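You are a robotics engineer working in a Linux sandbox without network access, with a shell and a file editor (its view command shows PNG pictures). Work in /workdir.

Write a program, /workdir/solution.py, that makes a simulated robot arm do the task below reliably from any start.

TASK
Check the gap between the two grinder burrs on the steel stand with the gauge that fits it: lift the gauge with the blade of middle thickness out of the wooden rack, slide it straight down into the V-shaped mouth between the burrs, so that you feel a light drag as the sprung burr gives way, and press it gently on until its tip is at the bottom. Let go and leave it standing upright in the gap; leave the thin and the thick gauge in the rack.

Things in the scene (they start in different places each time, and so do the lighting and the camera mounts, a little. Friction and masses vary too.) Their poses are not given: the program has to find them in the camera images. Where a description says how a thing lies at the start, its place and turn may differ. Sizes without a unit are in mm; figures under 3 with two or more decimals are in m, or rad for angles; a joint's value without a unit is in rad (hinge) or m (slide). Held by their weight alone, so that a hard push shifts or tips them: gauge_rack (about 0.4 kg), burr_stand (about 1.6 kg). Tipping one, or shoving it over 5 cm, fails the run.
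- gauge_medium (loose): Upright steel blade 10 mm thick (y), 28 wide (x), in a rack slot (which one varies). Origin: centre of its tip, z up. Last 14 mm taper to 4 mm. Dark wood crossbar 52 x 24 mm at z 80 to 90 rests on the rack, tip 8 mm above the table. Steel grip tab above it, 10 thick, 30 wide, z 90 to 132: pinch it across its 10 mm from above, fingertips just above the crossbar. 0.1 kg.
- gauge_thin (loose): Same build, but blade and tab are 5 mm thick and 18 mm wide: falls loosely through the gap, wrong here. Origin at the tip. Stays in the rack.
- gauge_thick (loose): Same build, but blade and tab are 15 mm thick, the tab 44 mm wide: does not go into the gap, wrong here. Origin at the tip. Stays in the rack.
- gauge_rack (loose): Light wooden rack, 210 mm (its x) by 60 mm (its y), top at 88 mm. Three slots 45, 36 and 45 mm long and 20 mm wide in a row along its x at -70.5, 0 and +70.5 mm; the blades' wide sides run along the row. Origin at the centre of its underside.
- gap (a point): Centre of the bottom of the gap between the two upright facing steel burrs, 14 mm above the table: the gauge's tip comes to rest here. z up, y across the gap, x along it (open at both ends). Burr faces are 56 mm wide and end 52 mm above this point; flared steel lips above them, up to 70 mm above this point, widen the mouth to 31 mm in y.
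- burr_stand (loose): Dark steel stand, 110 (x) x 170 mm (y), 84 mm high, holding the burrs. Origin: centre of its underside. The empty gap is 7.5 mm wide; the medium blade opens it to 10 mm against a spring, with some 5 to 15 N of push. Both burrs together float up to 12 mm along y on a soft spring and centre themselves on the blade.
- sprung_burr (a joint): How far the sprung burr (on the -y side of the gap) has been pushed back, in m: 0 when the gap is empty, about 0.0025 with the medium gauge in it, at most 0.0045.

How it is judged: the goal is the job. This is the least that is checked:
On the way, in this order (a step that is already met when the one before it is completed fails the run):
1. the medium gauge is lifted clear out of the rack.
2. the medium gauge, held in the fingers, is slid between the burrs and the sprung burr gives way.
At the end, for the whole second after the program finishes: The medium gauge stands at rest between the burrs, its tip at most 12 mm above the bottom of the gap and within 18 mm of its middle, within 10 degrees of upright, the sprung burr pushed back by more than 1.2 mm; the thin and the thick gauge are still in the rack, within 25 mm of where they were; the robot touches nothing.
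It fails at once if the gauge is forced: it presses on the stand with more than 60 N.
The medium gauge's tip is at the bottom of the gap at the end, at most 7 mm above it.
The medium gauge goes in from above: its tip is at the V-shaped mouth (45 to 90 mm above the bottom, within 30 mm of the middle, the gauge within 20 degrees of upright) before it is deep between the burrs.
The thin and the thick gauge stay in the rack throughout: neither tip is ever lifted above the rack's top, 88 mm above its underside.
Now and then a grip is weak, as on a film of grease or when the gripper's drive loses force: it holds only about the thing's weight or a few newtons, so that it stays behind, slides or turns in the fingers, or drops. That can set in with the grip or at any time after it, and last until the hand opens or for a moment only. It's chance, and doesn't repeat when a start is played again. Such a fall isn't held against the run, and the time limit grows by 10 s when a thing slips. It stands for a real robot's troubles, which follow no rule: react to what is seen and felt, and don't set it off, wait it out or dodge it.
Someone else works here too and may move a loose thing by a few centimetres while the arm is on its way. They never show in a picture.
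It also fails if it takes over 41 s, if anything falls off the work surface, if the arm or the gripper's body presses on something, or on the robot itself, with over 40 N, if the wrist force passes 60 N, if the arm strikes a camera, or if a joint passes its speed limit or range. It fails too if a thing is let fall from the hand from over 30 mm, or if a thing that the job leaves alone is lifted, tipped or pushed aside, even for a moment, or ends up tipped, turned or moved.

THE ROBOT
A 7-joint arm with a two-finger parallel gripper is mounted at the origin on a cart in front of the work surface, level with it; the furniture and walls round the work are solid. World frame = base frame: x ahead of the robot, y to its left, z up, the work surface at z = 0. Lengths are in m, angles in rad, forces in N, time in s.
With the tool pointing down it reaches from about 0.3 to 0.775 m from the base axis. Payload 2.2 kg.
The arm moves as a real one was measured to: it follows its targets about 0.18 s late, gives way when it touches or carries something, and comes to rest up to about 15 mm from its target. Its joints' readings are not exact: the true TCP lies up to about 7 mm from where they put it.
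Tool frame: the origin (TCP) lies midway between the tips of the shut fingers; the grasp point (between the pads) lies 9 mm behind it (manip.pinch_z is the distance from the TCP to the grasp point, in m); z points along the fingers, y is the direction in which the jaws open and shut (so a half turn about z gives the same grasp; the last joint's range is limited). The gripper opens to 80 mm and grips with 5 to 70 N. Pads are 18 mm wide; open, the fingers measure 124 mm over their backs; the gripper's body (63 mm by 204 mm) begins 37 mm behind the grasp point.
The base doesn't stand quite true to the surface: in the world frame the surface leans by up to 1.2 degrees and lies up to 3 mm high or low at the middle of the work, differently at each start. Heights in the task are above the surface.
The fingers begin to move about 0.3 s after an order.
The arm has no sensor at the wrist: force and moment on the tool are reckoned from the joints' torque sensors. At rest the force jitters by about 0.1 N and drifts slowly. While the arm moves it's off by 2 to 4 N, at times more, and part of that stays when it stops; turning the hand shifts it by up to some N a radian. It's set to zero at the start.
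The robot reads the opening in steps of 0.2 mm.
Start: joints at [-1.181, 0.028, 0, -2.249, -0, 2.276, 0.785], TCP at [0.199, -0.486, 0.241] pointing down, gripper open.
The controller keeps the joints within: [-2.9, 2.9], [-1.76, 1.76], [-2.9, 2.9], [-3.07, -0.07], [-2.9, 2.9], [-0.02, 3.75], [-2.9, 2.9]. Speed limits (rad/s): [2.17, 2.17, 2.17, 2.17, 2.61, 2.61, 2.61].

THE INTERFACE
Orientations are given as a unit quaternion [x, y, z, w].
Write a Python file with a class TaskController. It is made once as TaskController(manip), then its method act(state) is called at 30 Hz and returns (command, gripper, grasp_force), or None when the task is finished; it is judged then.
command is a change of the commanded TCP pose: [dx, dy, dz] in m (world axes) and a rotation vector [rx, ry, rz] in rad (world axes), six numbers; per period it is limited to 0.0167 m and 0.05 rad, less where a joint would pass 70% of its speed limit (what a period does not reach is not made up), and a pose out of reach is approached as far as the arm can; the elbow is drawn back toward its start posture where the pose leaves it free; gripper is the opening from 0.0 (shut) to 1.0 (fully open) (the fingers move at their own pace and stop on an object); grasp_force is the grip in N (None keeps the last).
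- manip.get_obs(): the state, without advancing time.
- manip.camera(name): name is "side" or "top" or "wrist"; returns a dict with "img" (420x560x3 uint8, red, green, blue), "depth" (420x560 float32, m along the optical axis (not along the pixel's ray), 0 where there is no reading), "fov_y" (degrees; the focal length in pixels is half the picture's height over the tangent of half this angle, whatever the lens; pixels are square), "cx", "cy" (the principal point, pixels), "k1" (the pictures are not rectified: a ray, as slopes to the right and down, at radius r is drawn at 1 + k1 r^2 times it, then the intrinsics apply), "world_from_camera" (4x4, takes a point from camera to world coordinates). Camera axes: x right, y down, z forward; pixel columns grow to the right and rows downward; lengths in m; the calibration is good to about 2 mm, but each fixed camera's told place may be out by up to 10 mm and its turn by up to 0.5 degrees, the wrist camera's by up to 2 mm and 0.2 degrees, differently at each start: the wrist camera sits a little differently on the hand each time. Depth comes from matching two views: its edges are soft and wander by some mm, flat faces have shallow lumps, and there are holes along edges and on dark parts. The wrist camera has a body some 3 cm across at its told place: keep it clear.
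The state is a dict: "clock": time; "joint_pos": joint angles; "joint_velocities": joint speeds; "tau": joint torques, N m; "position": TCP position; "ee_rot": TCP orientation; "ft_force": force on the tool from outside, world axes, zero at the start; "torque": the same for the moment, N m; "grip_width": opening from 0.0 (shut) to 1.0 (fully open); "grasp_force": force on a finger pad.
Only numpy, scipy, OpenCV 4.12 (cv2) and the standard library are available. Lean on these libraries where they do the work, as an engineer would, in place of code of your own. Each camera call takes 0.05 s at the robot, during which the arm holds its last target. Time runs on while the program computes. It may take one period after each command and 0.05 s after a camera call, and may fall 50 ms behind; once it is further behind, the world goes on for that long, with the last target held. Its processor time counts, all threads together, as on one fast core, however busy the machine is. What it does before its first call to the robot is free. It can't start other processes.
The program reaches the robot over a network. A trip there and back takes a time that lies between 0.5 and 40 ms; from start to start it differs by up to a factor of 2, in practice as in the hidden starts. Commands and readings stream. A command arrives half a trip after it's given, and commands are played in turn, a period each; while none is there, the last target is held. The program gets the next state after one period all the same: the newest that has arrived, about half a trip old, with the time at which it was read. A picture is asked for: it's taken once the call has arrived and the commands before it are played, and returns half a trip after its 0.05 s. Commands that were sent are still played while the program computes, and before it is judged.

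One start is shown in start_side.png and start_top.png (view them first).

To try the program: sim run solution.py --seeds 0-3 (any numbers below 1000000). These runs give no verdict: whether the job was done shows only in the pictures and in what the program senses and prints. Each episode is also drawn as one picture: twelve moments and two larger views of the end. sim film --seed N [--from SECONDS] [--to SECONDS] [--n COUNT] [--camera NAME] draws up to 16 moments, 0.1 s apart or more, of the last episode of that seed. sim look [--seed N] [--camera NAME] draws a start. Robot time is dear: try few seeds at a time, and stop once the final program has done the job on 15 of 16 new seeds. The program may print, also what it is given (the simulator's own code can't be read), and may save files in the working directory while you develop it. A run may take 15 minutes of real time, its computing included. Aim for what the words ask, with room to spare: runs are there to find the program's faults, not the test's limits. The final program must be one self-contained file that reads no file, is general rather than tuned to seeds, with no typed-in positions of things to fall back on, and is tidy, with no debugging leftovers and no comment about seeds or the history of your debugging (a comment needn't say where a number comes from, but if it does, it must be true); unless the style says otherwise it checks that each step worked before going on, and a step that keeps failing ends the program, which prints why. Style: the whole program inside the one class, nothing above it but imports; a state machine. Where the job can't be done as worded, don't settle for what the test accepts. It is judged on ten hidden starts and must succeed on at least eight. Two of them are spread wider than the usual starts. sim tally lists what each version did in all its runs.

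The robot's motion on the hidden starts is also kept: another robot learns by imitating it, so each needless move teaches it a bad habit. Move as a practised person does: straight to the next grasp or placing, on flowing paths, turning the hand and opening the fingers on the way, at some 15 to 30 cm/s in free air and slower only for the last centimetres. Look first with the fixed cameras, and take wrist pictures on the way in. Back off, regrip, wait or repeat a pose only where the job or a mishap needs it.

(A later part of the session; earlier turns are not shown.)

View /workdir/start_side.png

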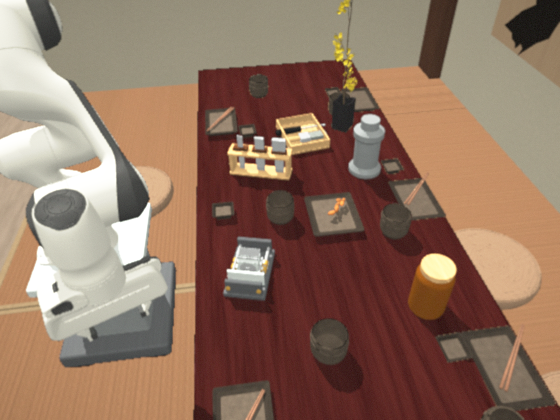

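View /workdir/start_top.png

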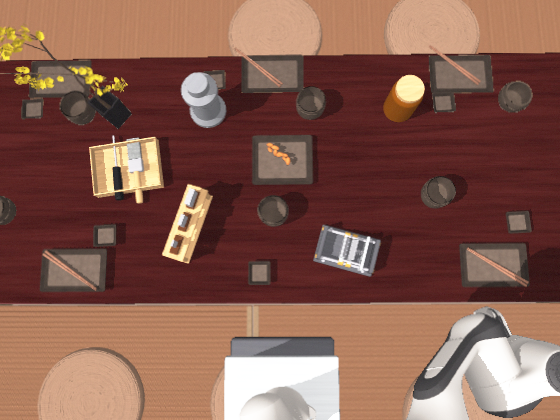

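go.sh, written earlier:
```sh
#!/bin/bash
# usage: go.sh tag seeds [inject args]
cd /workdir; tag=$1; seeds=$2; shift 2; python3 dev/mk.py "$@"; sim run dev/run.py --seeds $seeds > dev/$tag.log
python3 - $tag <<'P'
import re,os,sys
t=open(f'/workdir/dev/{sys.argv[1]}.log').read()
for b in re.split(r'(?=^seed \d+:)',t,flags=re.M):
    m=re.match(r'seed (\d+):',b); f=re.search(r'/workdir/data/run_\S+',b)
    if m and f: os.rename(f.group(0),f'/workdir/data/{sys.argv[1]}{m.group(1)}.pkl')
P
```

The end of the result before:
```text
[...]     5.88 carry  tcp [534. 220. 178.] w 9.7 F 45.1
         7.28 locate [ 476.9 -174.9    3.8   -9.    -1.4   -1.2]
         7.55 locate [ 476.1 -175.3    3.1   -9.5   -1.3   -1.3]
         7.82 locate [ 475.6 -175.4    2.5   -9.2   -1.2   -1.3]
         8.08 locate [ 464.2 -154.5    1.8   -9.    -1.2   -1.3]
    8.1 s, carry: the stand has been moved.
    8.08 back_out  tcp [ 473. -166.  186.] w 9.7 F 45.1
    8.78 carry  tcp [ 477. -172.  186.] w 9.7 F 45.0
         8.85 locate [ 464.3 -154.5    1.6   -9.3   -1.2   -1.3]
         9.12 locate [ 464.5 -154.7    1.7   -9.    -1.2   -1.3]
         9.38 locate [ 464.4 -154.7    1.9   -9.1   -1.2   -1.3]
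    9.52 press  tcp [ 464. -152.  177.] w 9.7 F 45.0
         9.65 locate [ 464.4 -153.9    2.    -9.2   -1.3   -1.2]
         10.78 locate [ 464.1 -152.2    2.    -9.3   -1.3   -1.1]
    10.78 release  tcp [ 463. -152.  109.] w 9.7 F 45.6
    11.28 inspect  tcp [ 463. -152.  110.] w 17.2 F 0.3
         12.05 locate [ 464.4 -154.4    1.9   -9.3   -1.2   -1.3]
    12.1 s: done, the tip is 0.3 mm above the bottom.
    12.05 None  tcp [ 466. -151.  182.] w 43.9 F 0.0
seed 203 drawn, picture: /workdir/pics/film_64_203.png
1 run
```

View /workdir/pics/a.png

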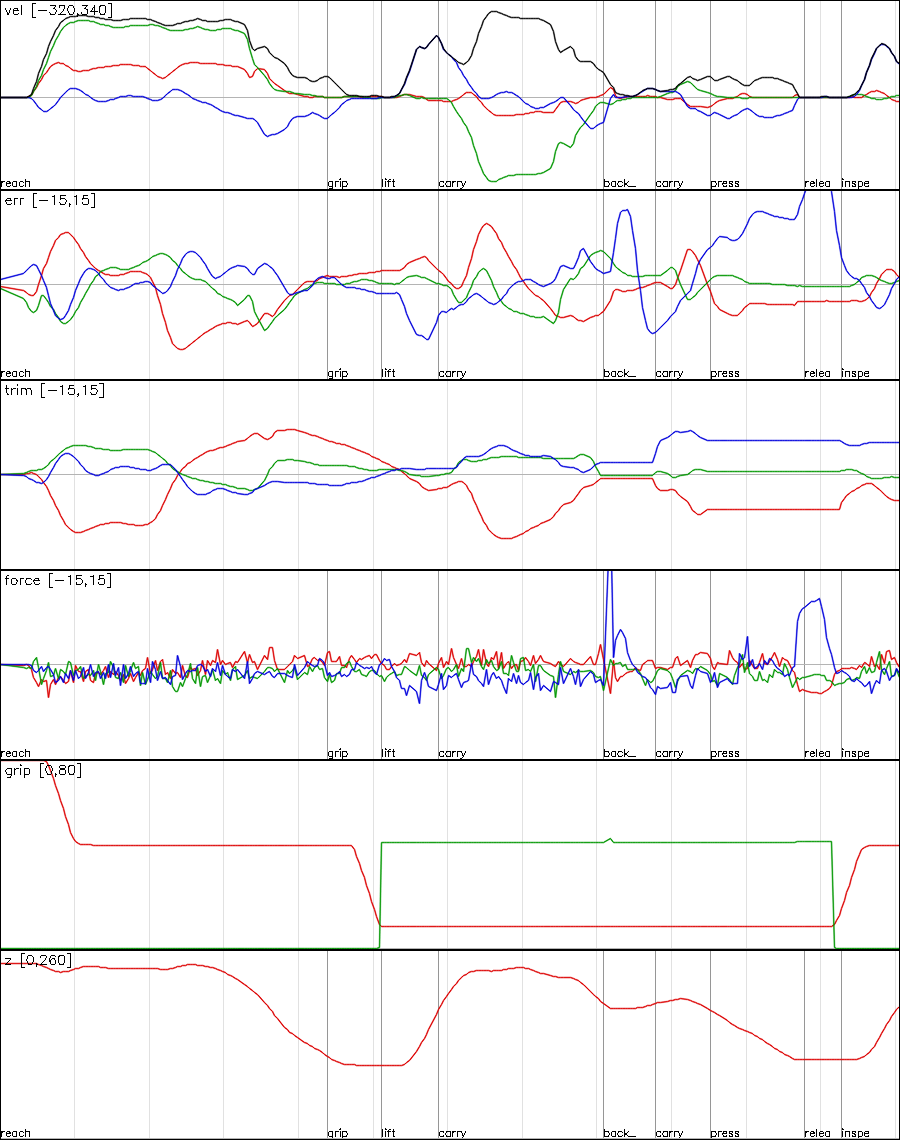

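```bash
cd /workdir && cat solution.py
```

```bash
cd /workdir && sim tally; cat dev/go.sh; ls dev pics | head -80
```

```text
from collections import Counter, deque
from itertools import product
from types import SimpleNamespace

import cv2
import numpy as np
from scipy.optimize import least_squares
from scipy.spatial.transform import Rotation


class TaskController:
    """Takes the medium gauge out of the rack and seats it between the burrs.

    A state machine: each state is a generator that yields once per control period and
    returns the name of the next state, or None to end.

        survey -> reach -> grip -> lift -> carry -> press -> release -> inspect

        weak grip             set_back -> regrip -> grip
        gauge lost            search -> reach
        fallen and hemmed in  search -> reach -> grip -> lift -> put_down -> search
        mouth missed          back_out -> carry

    Poses are 4x4 matrices. The hand's course is kept as [x, y, z, yaw, pitch, roll].
    """

    # Shapes are unions of boxes, mirrored in x and y. Rows: x0, x1, y0, y1, z0, z1 in mm.
    GAUGE = np.array([[-14, 14, -3, 3, 0, 10], [-14, 14, -5, 5, 10, 80],
                      [-26, 26, -12, 12, 80, 90], [-15, 15, -5, 5, 90, 132]]) / 1000
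    RACK = np.array([[-105, 105, -30, 30, 0, 88]]) / 1000
    STAND = np.array([[-55, 55, -85, 85, 0, 14], [-48, 48, 69, 81, 14, 58], [36, 44, -69, 69, 30, 38],
                      [-28, 28, 4, 17, 14, 68], [-28, 28, 7, 17, 68, 73],
                      [-28, 28, 10, 17, 73, 78], [-28, 28, 13.5, 18, 78, 83]]) / 1000
    HAND_BODY = np.array([[-32, 32, -102, 102, -130, -46], [-50, 50, -50, 50, -260, -110]]) / 1000
    SLOTS = (-0.0705, 0.0, 0.0705)
    RACK_TOP, GAP_BOTTOM = 0.088, 0.014
    MOUTH = 0.070           # top of the lips over the bottom of the gap
    TIP_IN_RACK, CROSSBAR_TOP, TAB_TOP = 0.008, 0.090, 0.132
    TAB_THICKNESS = 0.010

    # The part of the pictures that is searched, and the grid on which it is mapped.
    WORK_AREA = np.array([[0.22, -0.66], [0.98, 0.66]])
    CELL, AREA_HALF_CELLS = 0.004, 165

    # The arm: modified Denavit-Hartenberg rows (a, d, alpha), the last reaching to the TCP.
    LINKS = np.array([[0, 0.333, 0], [0, 0, -np.pi / 2], [0, 0.316, np.pi / 2], [0.0825, 0, np.pi / 2],
                      [-0.0825, 0.384, -np.pi / 2], [0, 0, np.pi / 2], [0.088, 0.2192, np.pi / 2]])
    JOINT_RANGE = np.array([[-2.9, -1.76, -2.9, -3.07, -2.9, -0.02, -2.9],
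                            [2.9, 1.76, 2.9, -0.07, 2.9, 3.75, 2.9]])
    JOINT_SPEED = np.array([2.17, 2.17, 2.17, 2.17, 2.61, 2.61, 2.61])
    NEAREST_REACH = 0.31
    FULL_OPENING = 0.080

    PERIOD = 1 / 30
    LAG = 0.24              # from a command to the reading that shows it
    PICTURE_INTERVAL = 0.25
    SPEED, ACCELERATION = 0.27, 0.7
    TURN_SPEED, TURN_ACCELERATION = 1.0, 3.0
    CRUISE = 0.235          # height of the TCP over the table between places
    GRIP_FORCE = 45.0
    BUMP = 9.0              # a rise in upward force that means something is in the way
    MAX_PUSH = 26.0
    MAX_VISITS = 5          # to any one state

    def __init__(self, manip):
        cv2.setNumThreads(1)
        self.manip = manip
        self.random = np.random.default_rng(0)
        self.rays = {}              # per camera, the line of sight of each pixel
        self.obs = None
        self.mount = None           # the wrist camera in the tool frame
        self.plane = None           # the table, from the latest picture
        self.first_view = None
        self.things = None          # points on all that stood on the table at first
        self.clutter = None         # the same without rack and stand
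        self.stand = None
        self.stand_seen = False     # by the wrist camera
        self.gauge = None
        self.held = None            # the gauge in the tool frame
        self.grasp = None
        self.opening = self.FULL_OPENING
        self.in_contact = False
        self.trouble = None
        self.visits = Counter()
        self.state = "survey"
        self.step = self.survey()

    def act(self, state):
        self.sense(state)
        while True:
            try:
                next(self.step)
                return self.command(), self.opening / self.FULL_OPENING, self.GRIP_FORCE
            except StopIteration as end:
                self.state = end.value
            if self.state is None:
                return None
            self.visits[self.state] += 1
            if self.visits[self.state] > self.MAX_VISITS:
                return self.give_up(f"too many tries; last time {self.trouble}")
            self.in_contact = self.state in ("press", "release", "back_out")
            self.step = getattr(self, self.state)()

    def recover(self, state, trouble):
        self.trouble = trouble
        print(f"{self.clock:.1f} s, {self.state}: {trouble}.")
        return state

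    def give_up(self, why):
        print(f"{self.clock:.1f} s, {self.state}: giving up, {why}.")

    # ------------------------------------------------------------------ states

    def survey(self):
        """Find the rack, the medium gauge, the stand and the clutter with the overhead camera."""
        self.mount = np.linalg.inv(self.tool) @ self.manip.camera("wrist")["world_from_camera"]
        for _ in range(3):
            view = self.look("top")
            rack, self.stand = self.locate(view, self.RACK), self.locate(view, self.STAND)
            if rack is not None and self.stand is not None:
                break
            yield
        else:
            return self.give_up("the rack and the stand are not both in sight")
        self.first_view = view
        self.gauge = self.medium_in_rack(view, rack)
        own_hand = (view.heights > 0.12) & (np.linalg.norm(view.points[:, :2] - self.tool[:2, 3], axis=1) < 0.2)
        things = self.things = view.points[(view.heights > 0.01) & ~own_hand]
        self.clutter = things[~self.over(things, self.RACK, rack) & ~self.over(things, self.STAND, self.stand)]
        if not self.choose_grasp():
            return self.give_up("the hand cannot get at the medium gauge")
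        return "reach"

    def reach(self):
        """Fly to the gauge and lower the fingers round its tab, looking on the way in."""
        seen, misses, free_force = self.visits["search"] > 0, 0, self.upward_force()
        deadline = self.clock + 10
        while self.clock < deadline:
            self.opening = self.grasp.opening
            goal = self.gauge @ self.grasp.pose
            aside, above = self.offset_from(goal)
            if aside < 0.12 and (above > 0.035 or not seen) and self.picture_due():
                view = self.look("wrist")
                found = self.find_again(view)
                if found is not None:
                    shifted = np.linalg.norm(found[:3, 3] - self.gauge[:3, 3]) > 0.02
                    self.gauge, seen, misses = found, True, 0
                    if shifted and not self.choose_grasp(view):
                        return self.recover("search", "the gauge has been moved out of reach")
                elif aside < 0.03 and above > 0.045:
                    misses += 1
                    if misses > 1:
                        return self.recover("search", "the gauge is not where it was expected")
            if above > 0.055:
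                free_force = self.upward_force()
            elif self.upward_force() - free_force > self.BUMP:
                return self.recover("search", "the fingers ran into something")
            if seen and aside < 0.007 and above < 0.014:
                return "grip"
            entry = 0.05 if self.upright(self.gauge) else max(0.05, self.table_z() + 0.17 - goal[2, 3])
            self.swoop(goal, entry, slow=0.04, may_enter=seen)
            yield
        return self.recover("search", "the fingers did not get round the tab")

    def grip(self):
        """Close on the gauge; its measured size confirms that this is the medium one."""
        self.opening = 0.0
        deadline = self.clock + 1.3
        while self.clock < deadline and not self.firm_grip():
            self.steer(self.course_of(self.gauge @ self.grasp.pose), 0.08)
            yield
        if abs(self.width - self.grasp.width) > 0.0025:
            return self.recover("search", f"the fingers closed to {1000 * self.width:.1f} mm")
        self.held = np.linalg.inv(self.grasp.pose)
        if not self.firm_grip():
            return self.recover("regrip", "the grip is weak")
        return "back_out" if self.in_gap(self.gauge) else "lift"

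    def lift(self):
        """Draw the gauge straight up, watching that it comes along."""
        goal = self.course.copy()
        goal[2] = max(self.table_z() + self.CRUISE, self.course[2] + 0.02)
        clear = self.table_z() + self.RACK_TOP + 0.026 + np.linalg.norm(self.held[:3, 3])
        start, first_held = self.tool[2, 3], self.held
        while self.course[2] < min(clear, goal[2] - 0.01):
            if self.hand_empty():
                return self.recover("search", "the gauge stayed behind")
            if not self.firm_grip():
                return self.recover("set_back", "the grip went weak")
            if self.upright(self.gauge) and self.tool[2, 3] > start + 0.002 and self.picture_due():
                self.track_held_gauge(self.look("wrist"))
                if self.held[2, 3] - first_held[2, 3] > 0.006:
                    return self.recover("set_back", "the gauge slides in the fingers")
            self.steer(goal, 0.18)
            yield
        return "carry" if self.grasp.resting_place is None else "put_down"

    def carry(self):
        """Bring the tip into the mouth, measuring both stand and gauge on the way in."""
        entry = self.MOUTH + 0.014
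        free_force, deadline = self.upward_force(), self.clock + 10
        while self.clock < deadline:
            if self.hand_empty():
                return self.recover("search", "the gauge dropped")
            self.gauge = self.tool @ self.held
            aside, above = np.hypot(*self.in_stand(self.gauge)[:2, 3]), self.tip_height(self.gauge)
            if aside < 0.12 and self.picture_due():
                view, before = self.look("wrist"), self.stand
                if not self.track_held_gauge(view):
                    return self.recover("search", "the gauge is gone from the fingers")
                self.update_stand(view)
                along, across = np.abs(self.in_stand(before)[:2, 3])
                if (along > 0.014 or across > 0.007) and self.course[2] < self.seated_tool_pose()[2, 3] + entry:
                    return self.recover("back_out", "the stand has been moved")
            if above > entry + 0.01:
                free_force = self.upward_force()
            elif self.upward_force() - free_force > self.BUMP:
                return self.recover("back_out", "the tip ran into the stand")
            if self.stand_seen and aside < 0.012 and above < self.MOUTH and self.due_rate[2] < 0:
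                return "press"
            self.swoop(self.seated_tool_pose(), entry, slow=self.MOUTH, may_enter=self.stand_seen)
            yield
        return self.give_up("the tip did not get into the mouth" if self.stand_seen else "the stand is out of sight")

    def press(self):
        """Slide down through the drag of the burrs until the tip is felt and seen on the bottom."""
        free_force = self.upward_force()
        goal = self.course_of(self.seated_tool_pose())
        deadline = self.clock + 6
        while self.clock < deadline:
            if self.hand_empty():
                return self.recover("search", "the gauge slipped out in the mouth")
            self.gauge = self.tool @ self.held
            height = self.tip_height(self.gauge)
            push = self.upward_force() - free_force
            stalled = self.recent[0]["position"][2] - self.obs["position"][2] < 0.0008
            if height > self.MOUTH - 0.008 and push > self.BUMP:
                return self.recover("back_out", "the tip sits on a lip")
            stopped = push > self.MAX_PUSH or (stalled and push > 5 and height < 0.004)
            if (stopped or height > 0.045) and self.clock >= self.next_picture:
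                view = self.look("wrist")
                self.track_held_gauge(view)
                self.update_stand(view)
                self.gauge = self.tool @ self.held
                along, across = np.abs(self.in_stand(self.gauge)[:2, 3])
                if along > 0.02 or across > 0.013:
                    return self.recover("back_out", "the tip is not in the mouth")
                if stopped and self.seated(self.gauge):
                    return "release"
                if stopped and (push > self.MAX_PUSH or self.tip_height(self.gauge) < 0.004):
                    break
                goal[:2] = self.seated_tool_pose()[:2, 3]
            goal[2] = self.course[2] - (0.02 if push < self.MAX_PUSH else 0)
            self.steer(goal, np.interp(height, [0.005, 0.03], [0.03, 0.065]))
            yield
        return self.recover("back_out", "the blade does not seat")

    def back_out(self):
        """Draw the tip straight back above the mouth."""
        goal, deadline = self.course.copy(), self.clock + 3
        while self.clock < deadline:
            missing = self.MOUTH + 0.006 - self.tip_height(self.tool @ self.held)
            if missing < 0 and self.due_rate[2] > 0:
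                return "carry"
            goal[2] = self.tool[2, 3] + max(missing, 0) + 0.012 - self.trim[2]
            self.steer(goal, 0.15)
            yield
        return self.give_up("the blade does not come out of the gap")

    def release(self):
        """Take the push off and open the fingers."""
        goal = self.course.copy()
        goal[2] = self.tool[2, 3]
        opened = yield from self.open_fingers(goal)
        return "inspect" if opened else self.give_up("the fingers do not open")

    def inspect(self):
        """Rise clear of the tab and check that the gauge stands on the bottom of the gap."""
        goal = self.course.copy()
        goal[2] = max(goal[2], self.table_z() + 0.19)
        yield from self.move_to(goal, within=0.012)
        view = self.look("wrist")
        self.update_stand(view)
        gauge = self.find_again(view)
        if gauge is None or not self.seated(gauge):
            return self.recover("search", "the gauge does not stand on the bottom of the gap")
        print(f"{self.clock:.1f} s: done, the tip is {1000 * self.tip_height(gauge):.1f} mm above the bottom.")
        return None

    def set_back(self):
        """Lower a badly held gauge until it rests where it was picked up."""
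        goal = self.course.copy()
        deadline = self.clock + 2.5
        while self.clock < deadline:
            if self.hand_empty():
                return self.recover("search", "the gauge slid out")
            if self.upright(self.gauge) and self.picture_due():
                self.track_held_gauge(self.look("wrist"))
            drop = (self.tool @ self.held)[2, 3] - self.gauge[2, 3]
            goal[2] = self.tool[2, 3] - drop
< truncated lines 301-717 >
...verage(self, points, centre, half):
        """A grid that is 1 where a picture's points cover the ground and 0 elsewhere."""
        hit = self.height_map(points, np.ones(len(points)), centre, half)
        return cv2.morphologyEx(hit, cv2.MORPH_CLOSE, np.ones((3, 3)))

    def clusters(self, points, centre, bridge=1):
        """Groups of points that hang together as seen from above, the nearest to `centre` first."""
        points = points[np.abs(points[:, :2] - centre).max(axis=1) < 80 * self.CELL]
        occupied = self.height_map(points, np.ones(len(points)), centre, 80).astype(np.uint8)
        labels = cv2.connectedComponents(cv2.dilate(occupied, np.ones((bridge, bridge))))[1]
        labels = labels[self.cells(points, centre, 80)]
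        groups = [points[labels == label] for label in np.flatnonzero(np.bincount(labels) > 30)]
        return sorted(groups, key=lambda group: np.linalg.norm(group[:, :2].mean(axis=0) - centre))

    # ------------------------------------------------------------------ finding things

    def locate(self, view, shape, near=None):
        """Find the rack or the stand by its height map, anywhere or near a former pose."""
        size = np.ceil(shape[:, [1, 3]].max(axis=0) / self.CELL).astype(int) + 3
        x, y = np.meshgrid(*[np.abs(np.arange(-n, n) + 0.5) * self.CELL for n in size])
        template = np.max([z1 * (x > x0 - 0.001) * (x < x1 + 0.001) * (y > y0 - 0.001) * (y < y1 + 0.001)
                           for x0, x1, y0, y1, _, z1 in shape], axis=0).astype(np.float32)
        if near is None:
            centre, half, ceiling = self.WORK_AREA.mean(axis=0), self.AREA_HALF_CELLS, 0.15
            yaws = np.radians(np.arange(-90, 90, 6))
        else:
            centre, half, ceiling = near[:2, 3], 46, template.max() + 0.005
            yaws = np.arctan2(near[1, 0], near[0, 0]) + np.radians(np.arange(-25, 26, 5))
        chosen = (view.heights > 0.005) & (view.heights < ceiling)
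        points = view.points[chosen]
        grid = self.height_map(points, np.minimum(view.heights[chosen], template.max()), centre, half)
        hidden = 1 - self.coverage(view.points[view.heights < ceiling], centre, half)
        total, matches = np.sum(template ** 2), []
        for yaw in yaws:
            turn = cv2.getRotationMatrix2D((half - 0.5, half - 0.5), np.degrees(yaw), 1)
            misfit = cv2.matchTemplate(cv2.warpAffine(grid, turn, grid.shape), template, cv2.TM_SQDIFF) / total
            if near is not None:
                unseen = cv2.matchTemplate(cv2.warpAffine(hidden, turn, grid.shape, borderValue=1),
                                           template ** 2, cv2.TM_CCORR) / total
                misfit = (misfit - 0.9 * unseen) / (1 - 0.9 * unseen)
            cost, _, corner, _ = cv2.minMaxLoc(misfit)
            offset = Rotation.from_euler("z", yaw).apply([*(corner + size - half) * self.CELL, 0])
            matches.append((cost, yaw, centre + offset[:2]))
        cost, yaw, xy = min(matches, key=lambda match: match[0])
        guess = self.on_table(view, xy, yaw)
        pose, share = self.fit(self.points_near(points, shape, guess, 0.008), shape, guess, free=[0, 1, 5])
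        return pose if cost < 0.5 and (near is None or share > 0.75) else None

    def update_stand(self, view):
        found = self.locate(view, self.STAND, near=self.stand)
        if found is not None:
            self.stand, self.stand_seen = found, True

    def medium_in_rack(self, view, rack):
        """The pose of the gauge whose tab is second in size."""
        tabs = self.moved(np.linalg.inv(rack), view.points[view.heights > self.RACK_TOP + 0.022])
        sizes = [np.sum(np.all(np.abs(tabs - [x, 0, 0.13]) < [0.035, 0.02, 0.025], axis=1)) for x in self.SLOTS]
        return rack @ self.shift(x=self.SLOTS[np.argsort(sizes)[1]], z=self.TIP_IN_RACK)

    def find_again(self, view):
        """A fresh pose for the gauge in a wrist picture, or None."""
        found = self.find_standing_gauge(view) if self.upright(self.gauge) else None
        if found is None and self.visits["grip"]:
            found, _ = self.verify(view, self.gauge)
        return found

    def find_standing_gauge(self, view):
        """Find the medium gauge upright in the rack or the gap, by the size of its tab's top."""
        points = self.off_hand(view, view.heights > self.RACK_TOP + 0.004)
        table = self.on_table(view, self.gauge[:2, 3], np.arctan2(self.gauge[1, 0], self.gauge[0, 0]))
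        local = self.moved(np.linalg.inv(table), points)
        for tab in self.clusters(local[local[:, 2] > 0.122], np.zeros(2)):
            level = np.percentile(tab[:, 2], 95)
            centre, sides, angle = cv2.minAreaRect(np.float32(tab[tab[:, 2] > level - 0.003, :2] * 1000))
            if 24 < max(sides) < 35 and 6.5 < min(sides) < 12:
                yaw = self.wrap(2 * np.radians(angle + 90 * (sides[1] > sides[0]))) / 2
                tip = [*np.divide(centre, 1000), level - self.TAB_TOP]
                guess = table @ self.pose(Rotation.from_euler("z", yaw), tip)
                pose, share = self.fit(self.points_near(points, self.GAUGE[2:], guess, 0.004), self.GAUGE, guess,
                                       free=[0, 1, 2, 5])
                if share > 0.9 and self.support(view, pose):
                    return pose
        return None

    def find_fallen_gauge(self, view):
        """Find the gauge in any attitude among the things that were not there in the first picture."""
        centre = self.tool[:2, 3]
        before = self.height_map(self.first_view.points, self.first_view.heights, centre, 100)
        before = cv2.dilate(np.where(before > 0.009, before + 0.006, 0).astype(np.float32), np.ones((7, 7)))
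        points = self.off_hand(view, view.heights > before[self.cells(view.points, centre, 100)] + 0.004)
        points = points[self.distance(self.STAND, self.moved(np.linalg.inv(self.stand), points)) > 0.005]
        results = [(None, 0)]
        for group in self.clusters(points, centre, bridge=2)[:6]:
            for face in self.flat_faces(group, view.eye):
                near = self.in_line_with(view, face[:3, 3], 0.11)
                near = near[::len(near) // 1000 + 1]
                guesses = [face @ self.pose(Rotation.from_euler("ZXZ", [quarter * np.pi / 2, np.pi / 2, roll]),
                                            [0, 0, -depth]) @ self.shift(z=-along)
                           for quarter in range(4) for roll, depth in ((0, 0.005), (np.pi / 2, 0.0145))
                           for along in np.arange(0.02, 0.125, 0.008)]
                guesses.sort(key=lambda guess: np.dot([-1, 1], self.agreement(view, near, guess)))
                results += [self.verify(view, guess) for guess in guesses[:2]]
        return max(results, key=lambda result: result[1])[0]

    def flat_faces(self, points, eye):
        """Frames on the largest flat patches among the points: z toward the eye, x and y along the sides."""
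        points = points[::len(points) // 600 + 1]
        for _ in range(3):
            if len(points) < 30:
                return
            a, b, c = points[self.random.integers(len(points), size=(3, 100))]
            normals = np.cross(b - a, c - a)
            lengths = np.linalg.norm(normals, axis=1, keepdims=True)
            flat = np.abs(normals @ points.T - np.sum(normals * a, axis=1, keepdims=True)) < 0.0012 * lengths
            flat = flat[np.argmax(flat.sum(axis=1))]
            patch, points = points[flat], points[~flat]
            if len(patch) < 25:
                return
            along, _, normal = np.linalg.svd(patch - patch.mean(axis=0), full_matrices=False)[2]
            normal = normal * np.copysign(1, normal @ (eye - patch[0]))
            frame = self.pose(Rotation.from_matrix(np.c_[along, np.cross(normal, along), normal]), patch.mean(axis=0))
            centre, _, angle = cv2.minAreaRect(np.float32(self.moved(np.linalg.inv(frame), patch)[:, :2] * 1000))
            yield frame @ self.pose(Rotation.from_euler("z", angle, degrees=True), [*np.divide(centre, 1000), 0])

    def verify(self, view, guess):
        """Refine a guess of the gauge's pose and score it; (None, 0) if the picture speaks against it."""
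        raised = self.off_hand(view, view.heights > 0.003)
        for margin in (0.008, 0.003):
            guess, _ = self.fit(self.points_near(raised, self.GAUGE, guess, margin), self.GAUGE, guess, free=range(6))
        has_crossbar = len(self.points_near(raised, self.GAUGE[2:3], guess, 0.002)) > 30
        score = self.support(view, guess) if has_crossbar else 0
        return (guess, score) if score else (None, 0)

    def support(self, view, gauge):
        """How well a picture bears out a pose of the gauge; 0 if it speaks against it."""
        near = self.in_line_with(view, (gauge @ self.shift(z=self.TAB_TOP / 2))[:3, 3], 0.07)
        met, seen_through = self.agreement(view, near, gauge)
        return met - 3 * seen_through if met > 150 and seen_through < 0.18 * met else 0

    @staticmethod
    def in_line_with(view, centre, radius):
        """The points whose lines of sight pass through a ball."""
        sight, to_centre = view.points - view.eye, centre - view.eye
        along = sight @ to_centre / np.linalg.norm(sight, axis=1)
        return view.points[to_centre @ to_centre - along ** 2 < radius ** 2]

    def agreement(self, view, points, gauge):
        """How many of the points' lines of sight end on the gauge, and how many pass through it."""
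        eye = self.moved(np.linalg.inv(gauge), view.eye)
        sight = self.moved(np.linalg.inv(gauge), points) - eye
        lengths = np.linalg.norm(sight, axis=1)
        crossings = (self.GAUGE.reshape(-1, 3, 2, 1) - eye[:, None, None]) * (lengths / (sight.T + 1e-12))[:, None]
        enter, leave = crossings.min(axis=2).max(axis=1), crossings.max(axis=2).min(axis=1)
        beyond = lengths - np.where(enter < leave, enter, np.inf).min(axis=0)
        raised = points[:, 2] - points[:, :2] @ view.plane[:2] - view.plane[2] > 0.003
        return np.sum(raised & (np.abs(beyond) < 0.004)), np.sum(beyond > 0.004)

    def track_held_gauge(self, view):
        """Measure how the gauge sits in the fingers, in the plane of the pads; False if it is gone."""
        planned = np.linalg.inv(self.grasp.pose)
        across = np.argmax(np.abs(planned[1, :2]))      # the gauge's axis that is pinched
        along = 1 - across
        profile = self.GAUGE.copy()
        profile[:, 2 * across:2 * across + 2] = -1, 1
        points = self.moved(np.linalg.inv(view.tool), self.off_hand(view, view.heights > self.RACK_TOP + 0.004))
        local = self.moved(self.grasp.pose, points)
        points = points[(np.abs(local[:, across]) < self.grasp.width / 2) & (np.abs(local[:, along]) < 0.038)
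                        & (np.abs(local[:, 2] - 0.05) < 0.09)]
        if len(points) < 30:
            return False
        points, free = points[::len(points) // 250 + 1], [along, 2, 3 + across]

        def misfit(held):
            distances = self.distance(profile, self.moved(np.linalg.inv(held), points[::2]))
            return np.mean(np.minimum(np.abs(distances), 0.005))

        fits = [self.fit(points, profile, self.held, free)]
        if fits[0][1] < 0.95 or np.linalg.norm((fits[0][0] - planned)[:3, 3]) > 0.008:
            pinch = self.shift(z=-self.manip.pinch_z)
            guesses = [pinch @ self.pose(Rotation.from_euler("y", turn, degrees=True), [side, 0, 0])
                       @ np.linalg.inv(pinch) @ planned @ self.shift(z=-slide)
                       for turn, side, slide in product((-20, -10, 0, 10, 20), (-0.006, 0, 0.006),
                                                        np.arange(-0.004, 0.038, 0.004))]
            fits += [self.fit(points, profile, guess, free) for guess in sorted(guesses, key=misfit)[:2]]
        held, share = min(fits, key=lambda fit: misfit(fit[0]))
        if share > 0.7:
            self.held = held
        return True

    # ------------------------------------------------------------------ geometry

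    def fit(self, points, shape, guess, free):
        """Refine a pose so that the shape's surface meets the points; also the share that it meets.

        `free` picks from the shape's own x, y, z and the turns about them.
        """
        if len(points) < 30:
            return guess, 0.0
        middle = self.shift(z=shape[:, 5].max() / 2)
        local = self.moved(np.linalg.inv(guess @ middle), points)

        def nudge(values):
            twist = np.zeros(6)
            twist[list(free)] = values
            return self.pose(Rotation.from_rotvec(twist[3:] / 50), twist[:3] / 1000)

        def misfit(values):
            distances = self.distance(shape, self.moved(middle @ np.linalg.inv(nudge(values)), local))
            return np.r_[distances * 1000, 0.1 * values]

        best = least_squares(misfit, np.zeros(len(free)), loss="cauchy", ftol=1e-3, max_nfev=15)
        return guess @ middle @ nudge(best.x) @ np.linalg.inv(middle), np.mean(np.abs(best.fun) < 2)

    def points_near(self, points, shape, pose, margin):
        """An even sample of the points within a margin of a posed shape."""
        local = self.moved(np.linalg.inv(pose), points)
        close = np.flatnonzero(np.all(np.abs(local) < shape[:, 1::2].max(axis=0) + margin, axis=1))
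        close = close[::len(close) // 1600 + 1]
        close = close[self.distance(shape, local[close]) < margin]
        return points[close[::len(close) // 400 + 1]]

    def thinned(self, points):
        """One point from each cell of a spatial grid."""
        return points[np.unique(np.round(points / self.CELL) @ [1e6, 1e3, 1], return_index=True)[1]]

    def over(self, points, shape, pose):
        """Which points lie over or right beside the footprint of a posed shape."""
        return np.all(np.abs(self.moved(np.linalg.inv(pose), points)[:, :2]) < shape[0, [1, 3]] + 0.012, axis=1)

    @staticmethod
    def distance(shape, points):
        """Signed distance from points to a shape."""
        folded = np.c_[np.abs(points[:, :2]), points[:, 2]].T[:, None]
        beyond = np.maximum(shape.T[0::2, :, None] - folded, folded - shape.T[1::2, :, None])
        return (np.linalg.norm(np.maximum(beyond, 0), axis=0) + np.minimum(beyond.max(axis=0), 0)).min(axis=0)

    @staticmethod
    def pose(rotation, position):
        matrix = np.eye(4)
        matrix[:3, :3], matrix[:3, 3] = rotation.as_matrix(), position
        return matrix

    @staticmethod
    def shift(x=0.0, y=0.0, z=0.0):
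        matrix = np.eye(4)
        matrix[:3, 3] = x, y, z
        return matrix

    @staticmethod
    def moved(pose, points):
        return points @ pose[:3, :3].T + pose[:3, 3]

    @staticmethod
    def limit(vector, length):
        return vector * min(1.0, length / (np.linalg.norm(vector) + 1e-12))

    @staticmethod
    def wrap(angle):
        return (angle + np.pi) % (2 * np.pi) - np.pi
```

```text
versions 1-9: 36 runs
version 10, dev/run.py: 2 runs, on seeds 14-15; peak wrist force 9 N, highest fall 24 mm, largest shift of a thing to be left alone 0 mm
version 11, dev/run.py: 1 runs, on seeds 13; peak wrist force 6 N, highest fall 127 mm, largest shift of a thing to be left alone 0 mm
version 12, dev/run.py: 1 runs, on seeds 15; peak wrist force 14 N, highest fall 25 mm, largest shift of a thing to be left alone 0 mm
version 13, dev/run.py: 2 runs, on seeds 16-17; peak wrist force 10 N, highest fall 86 mm, largest shift of a thing to be left alone 0 mm
version 14, solution.py: 8 runs, on seeds 100-107; peak wrist force 15 N, highest fall 0 mm, largest shift of a thing to be left alone 0 mm
version 15, dev/run.py: 1 runs, on seeds 20; peak wrist force 13 N, highest fall 0 mm, largest shift of a thing to be left alone 0 mm
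version 16, dev/run.py: 1 runs, on seeds 21; peak wrist force 10 N, highest fall 0 mm, largest shift of a thing to be left alone 0 mm
version 17, dev/run.py: 1 runs, on seeds 15; peak wrist force 12 N, highest fall 6 mm, largest shift of a thing to be left alone 0 mm
version 18, dev/run.py: 1 runs, on seeds 15; peak wrist force 12 N, highest fall 16 mm, largest shift of a thing to be left alone 0 mm
version 19, solution.py: 8 runs, on seeds 200-207; peak wrist force 60 N, highest fall 0 mm, largest shift of a thing to be left alone 0 mm
version 20, dev/run.py: 1 runs, on seeds 203; peak wrist force 60 N, highest fall 0 mm, largest shift of a thing to be left alone 0 mm
version 21, dev/run.py: 1 runs, on seeds 203; peak wrist force 13 N, highest fall 0 mm, largest shift of a thing to be left alone 0 mm
The program as it stands hasn't run.
#!/bin/bash
# usage: go.sh tag seeds [inject args]
cd /workdir; tag=$1; seeds=$2; shift 2; python3 dev/mk.py "$@"; sim run dev/run.py --seeds $seeds > dev/$tag.log
python3 - $tag <<'P'
import re,os,sys
t=open(f'/workdir/dev/{sys.argv[1]}.log').read()
for b in re.split(r'(?=^seed \d+:)',t,flags=re.M):
    m=re.match(r'seed (\d+):',b); f=re.search(r'/workdir/data/run_\S+',b)
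    if m and f: os.rename(f.group(0),f'/workdir/data/{sys.argv[1]}{m.group(1)}.pkl')
P
dev:
b.log
c.log
d.log
data
dump.log
dump.py
e.log
ed.py
ends.py
explore.py
f.log
g.log
go.sh
h.log
i.log
j.log
k.log
l.log
lib.py
m.log
mk.py
n.log
o.log
off1.py
off2.py
pics
pics.py
pl.py
rec.py
replay.py
run.py
solution.py
t1.py
t10.py
t11.py
t12.py
t13.py
t2.py
t3.py
t4.py
t5.py
t6.py
t7.py
t8.py
t9.py

pics:
a.png
b.png
film_14_0.png
film_18_0.png
film_18_1.png
film_18_2.png
film_18_3.png
film_22_4.png
film_22_5.png
film_22_6.png
film_22_7.png
film_26_4.png
film_26_5.png
film_26_6.png
film_26_7.png
film_30_10.png
film_30_11.png
film_30_8.png
film_30_9.png
film_34_10.png
film_34_11.png
film_34_8.png
film_34_9.png
film_36_12.png
film_36_13.png
film_38_14.png
film_38_15.png
film_39_13.png
film_40_15.png
film_42_16.png
film_42_17.png
film_50_100.png
```

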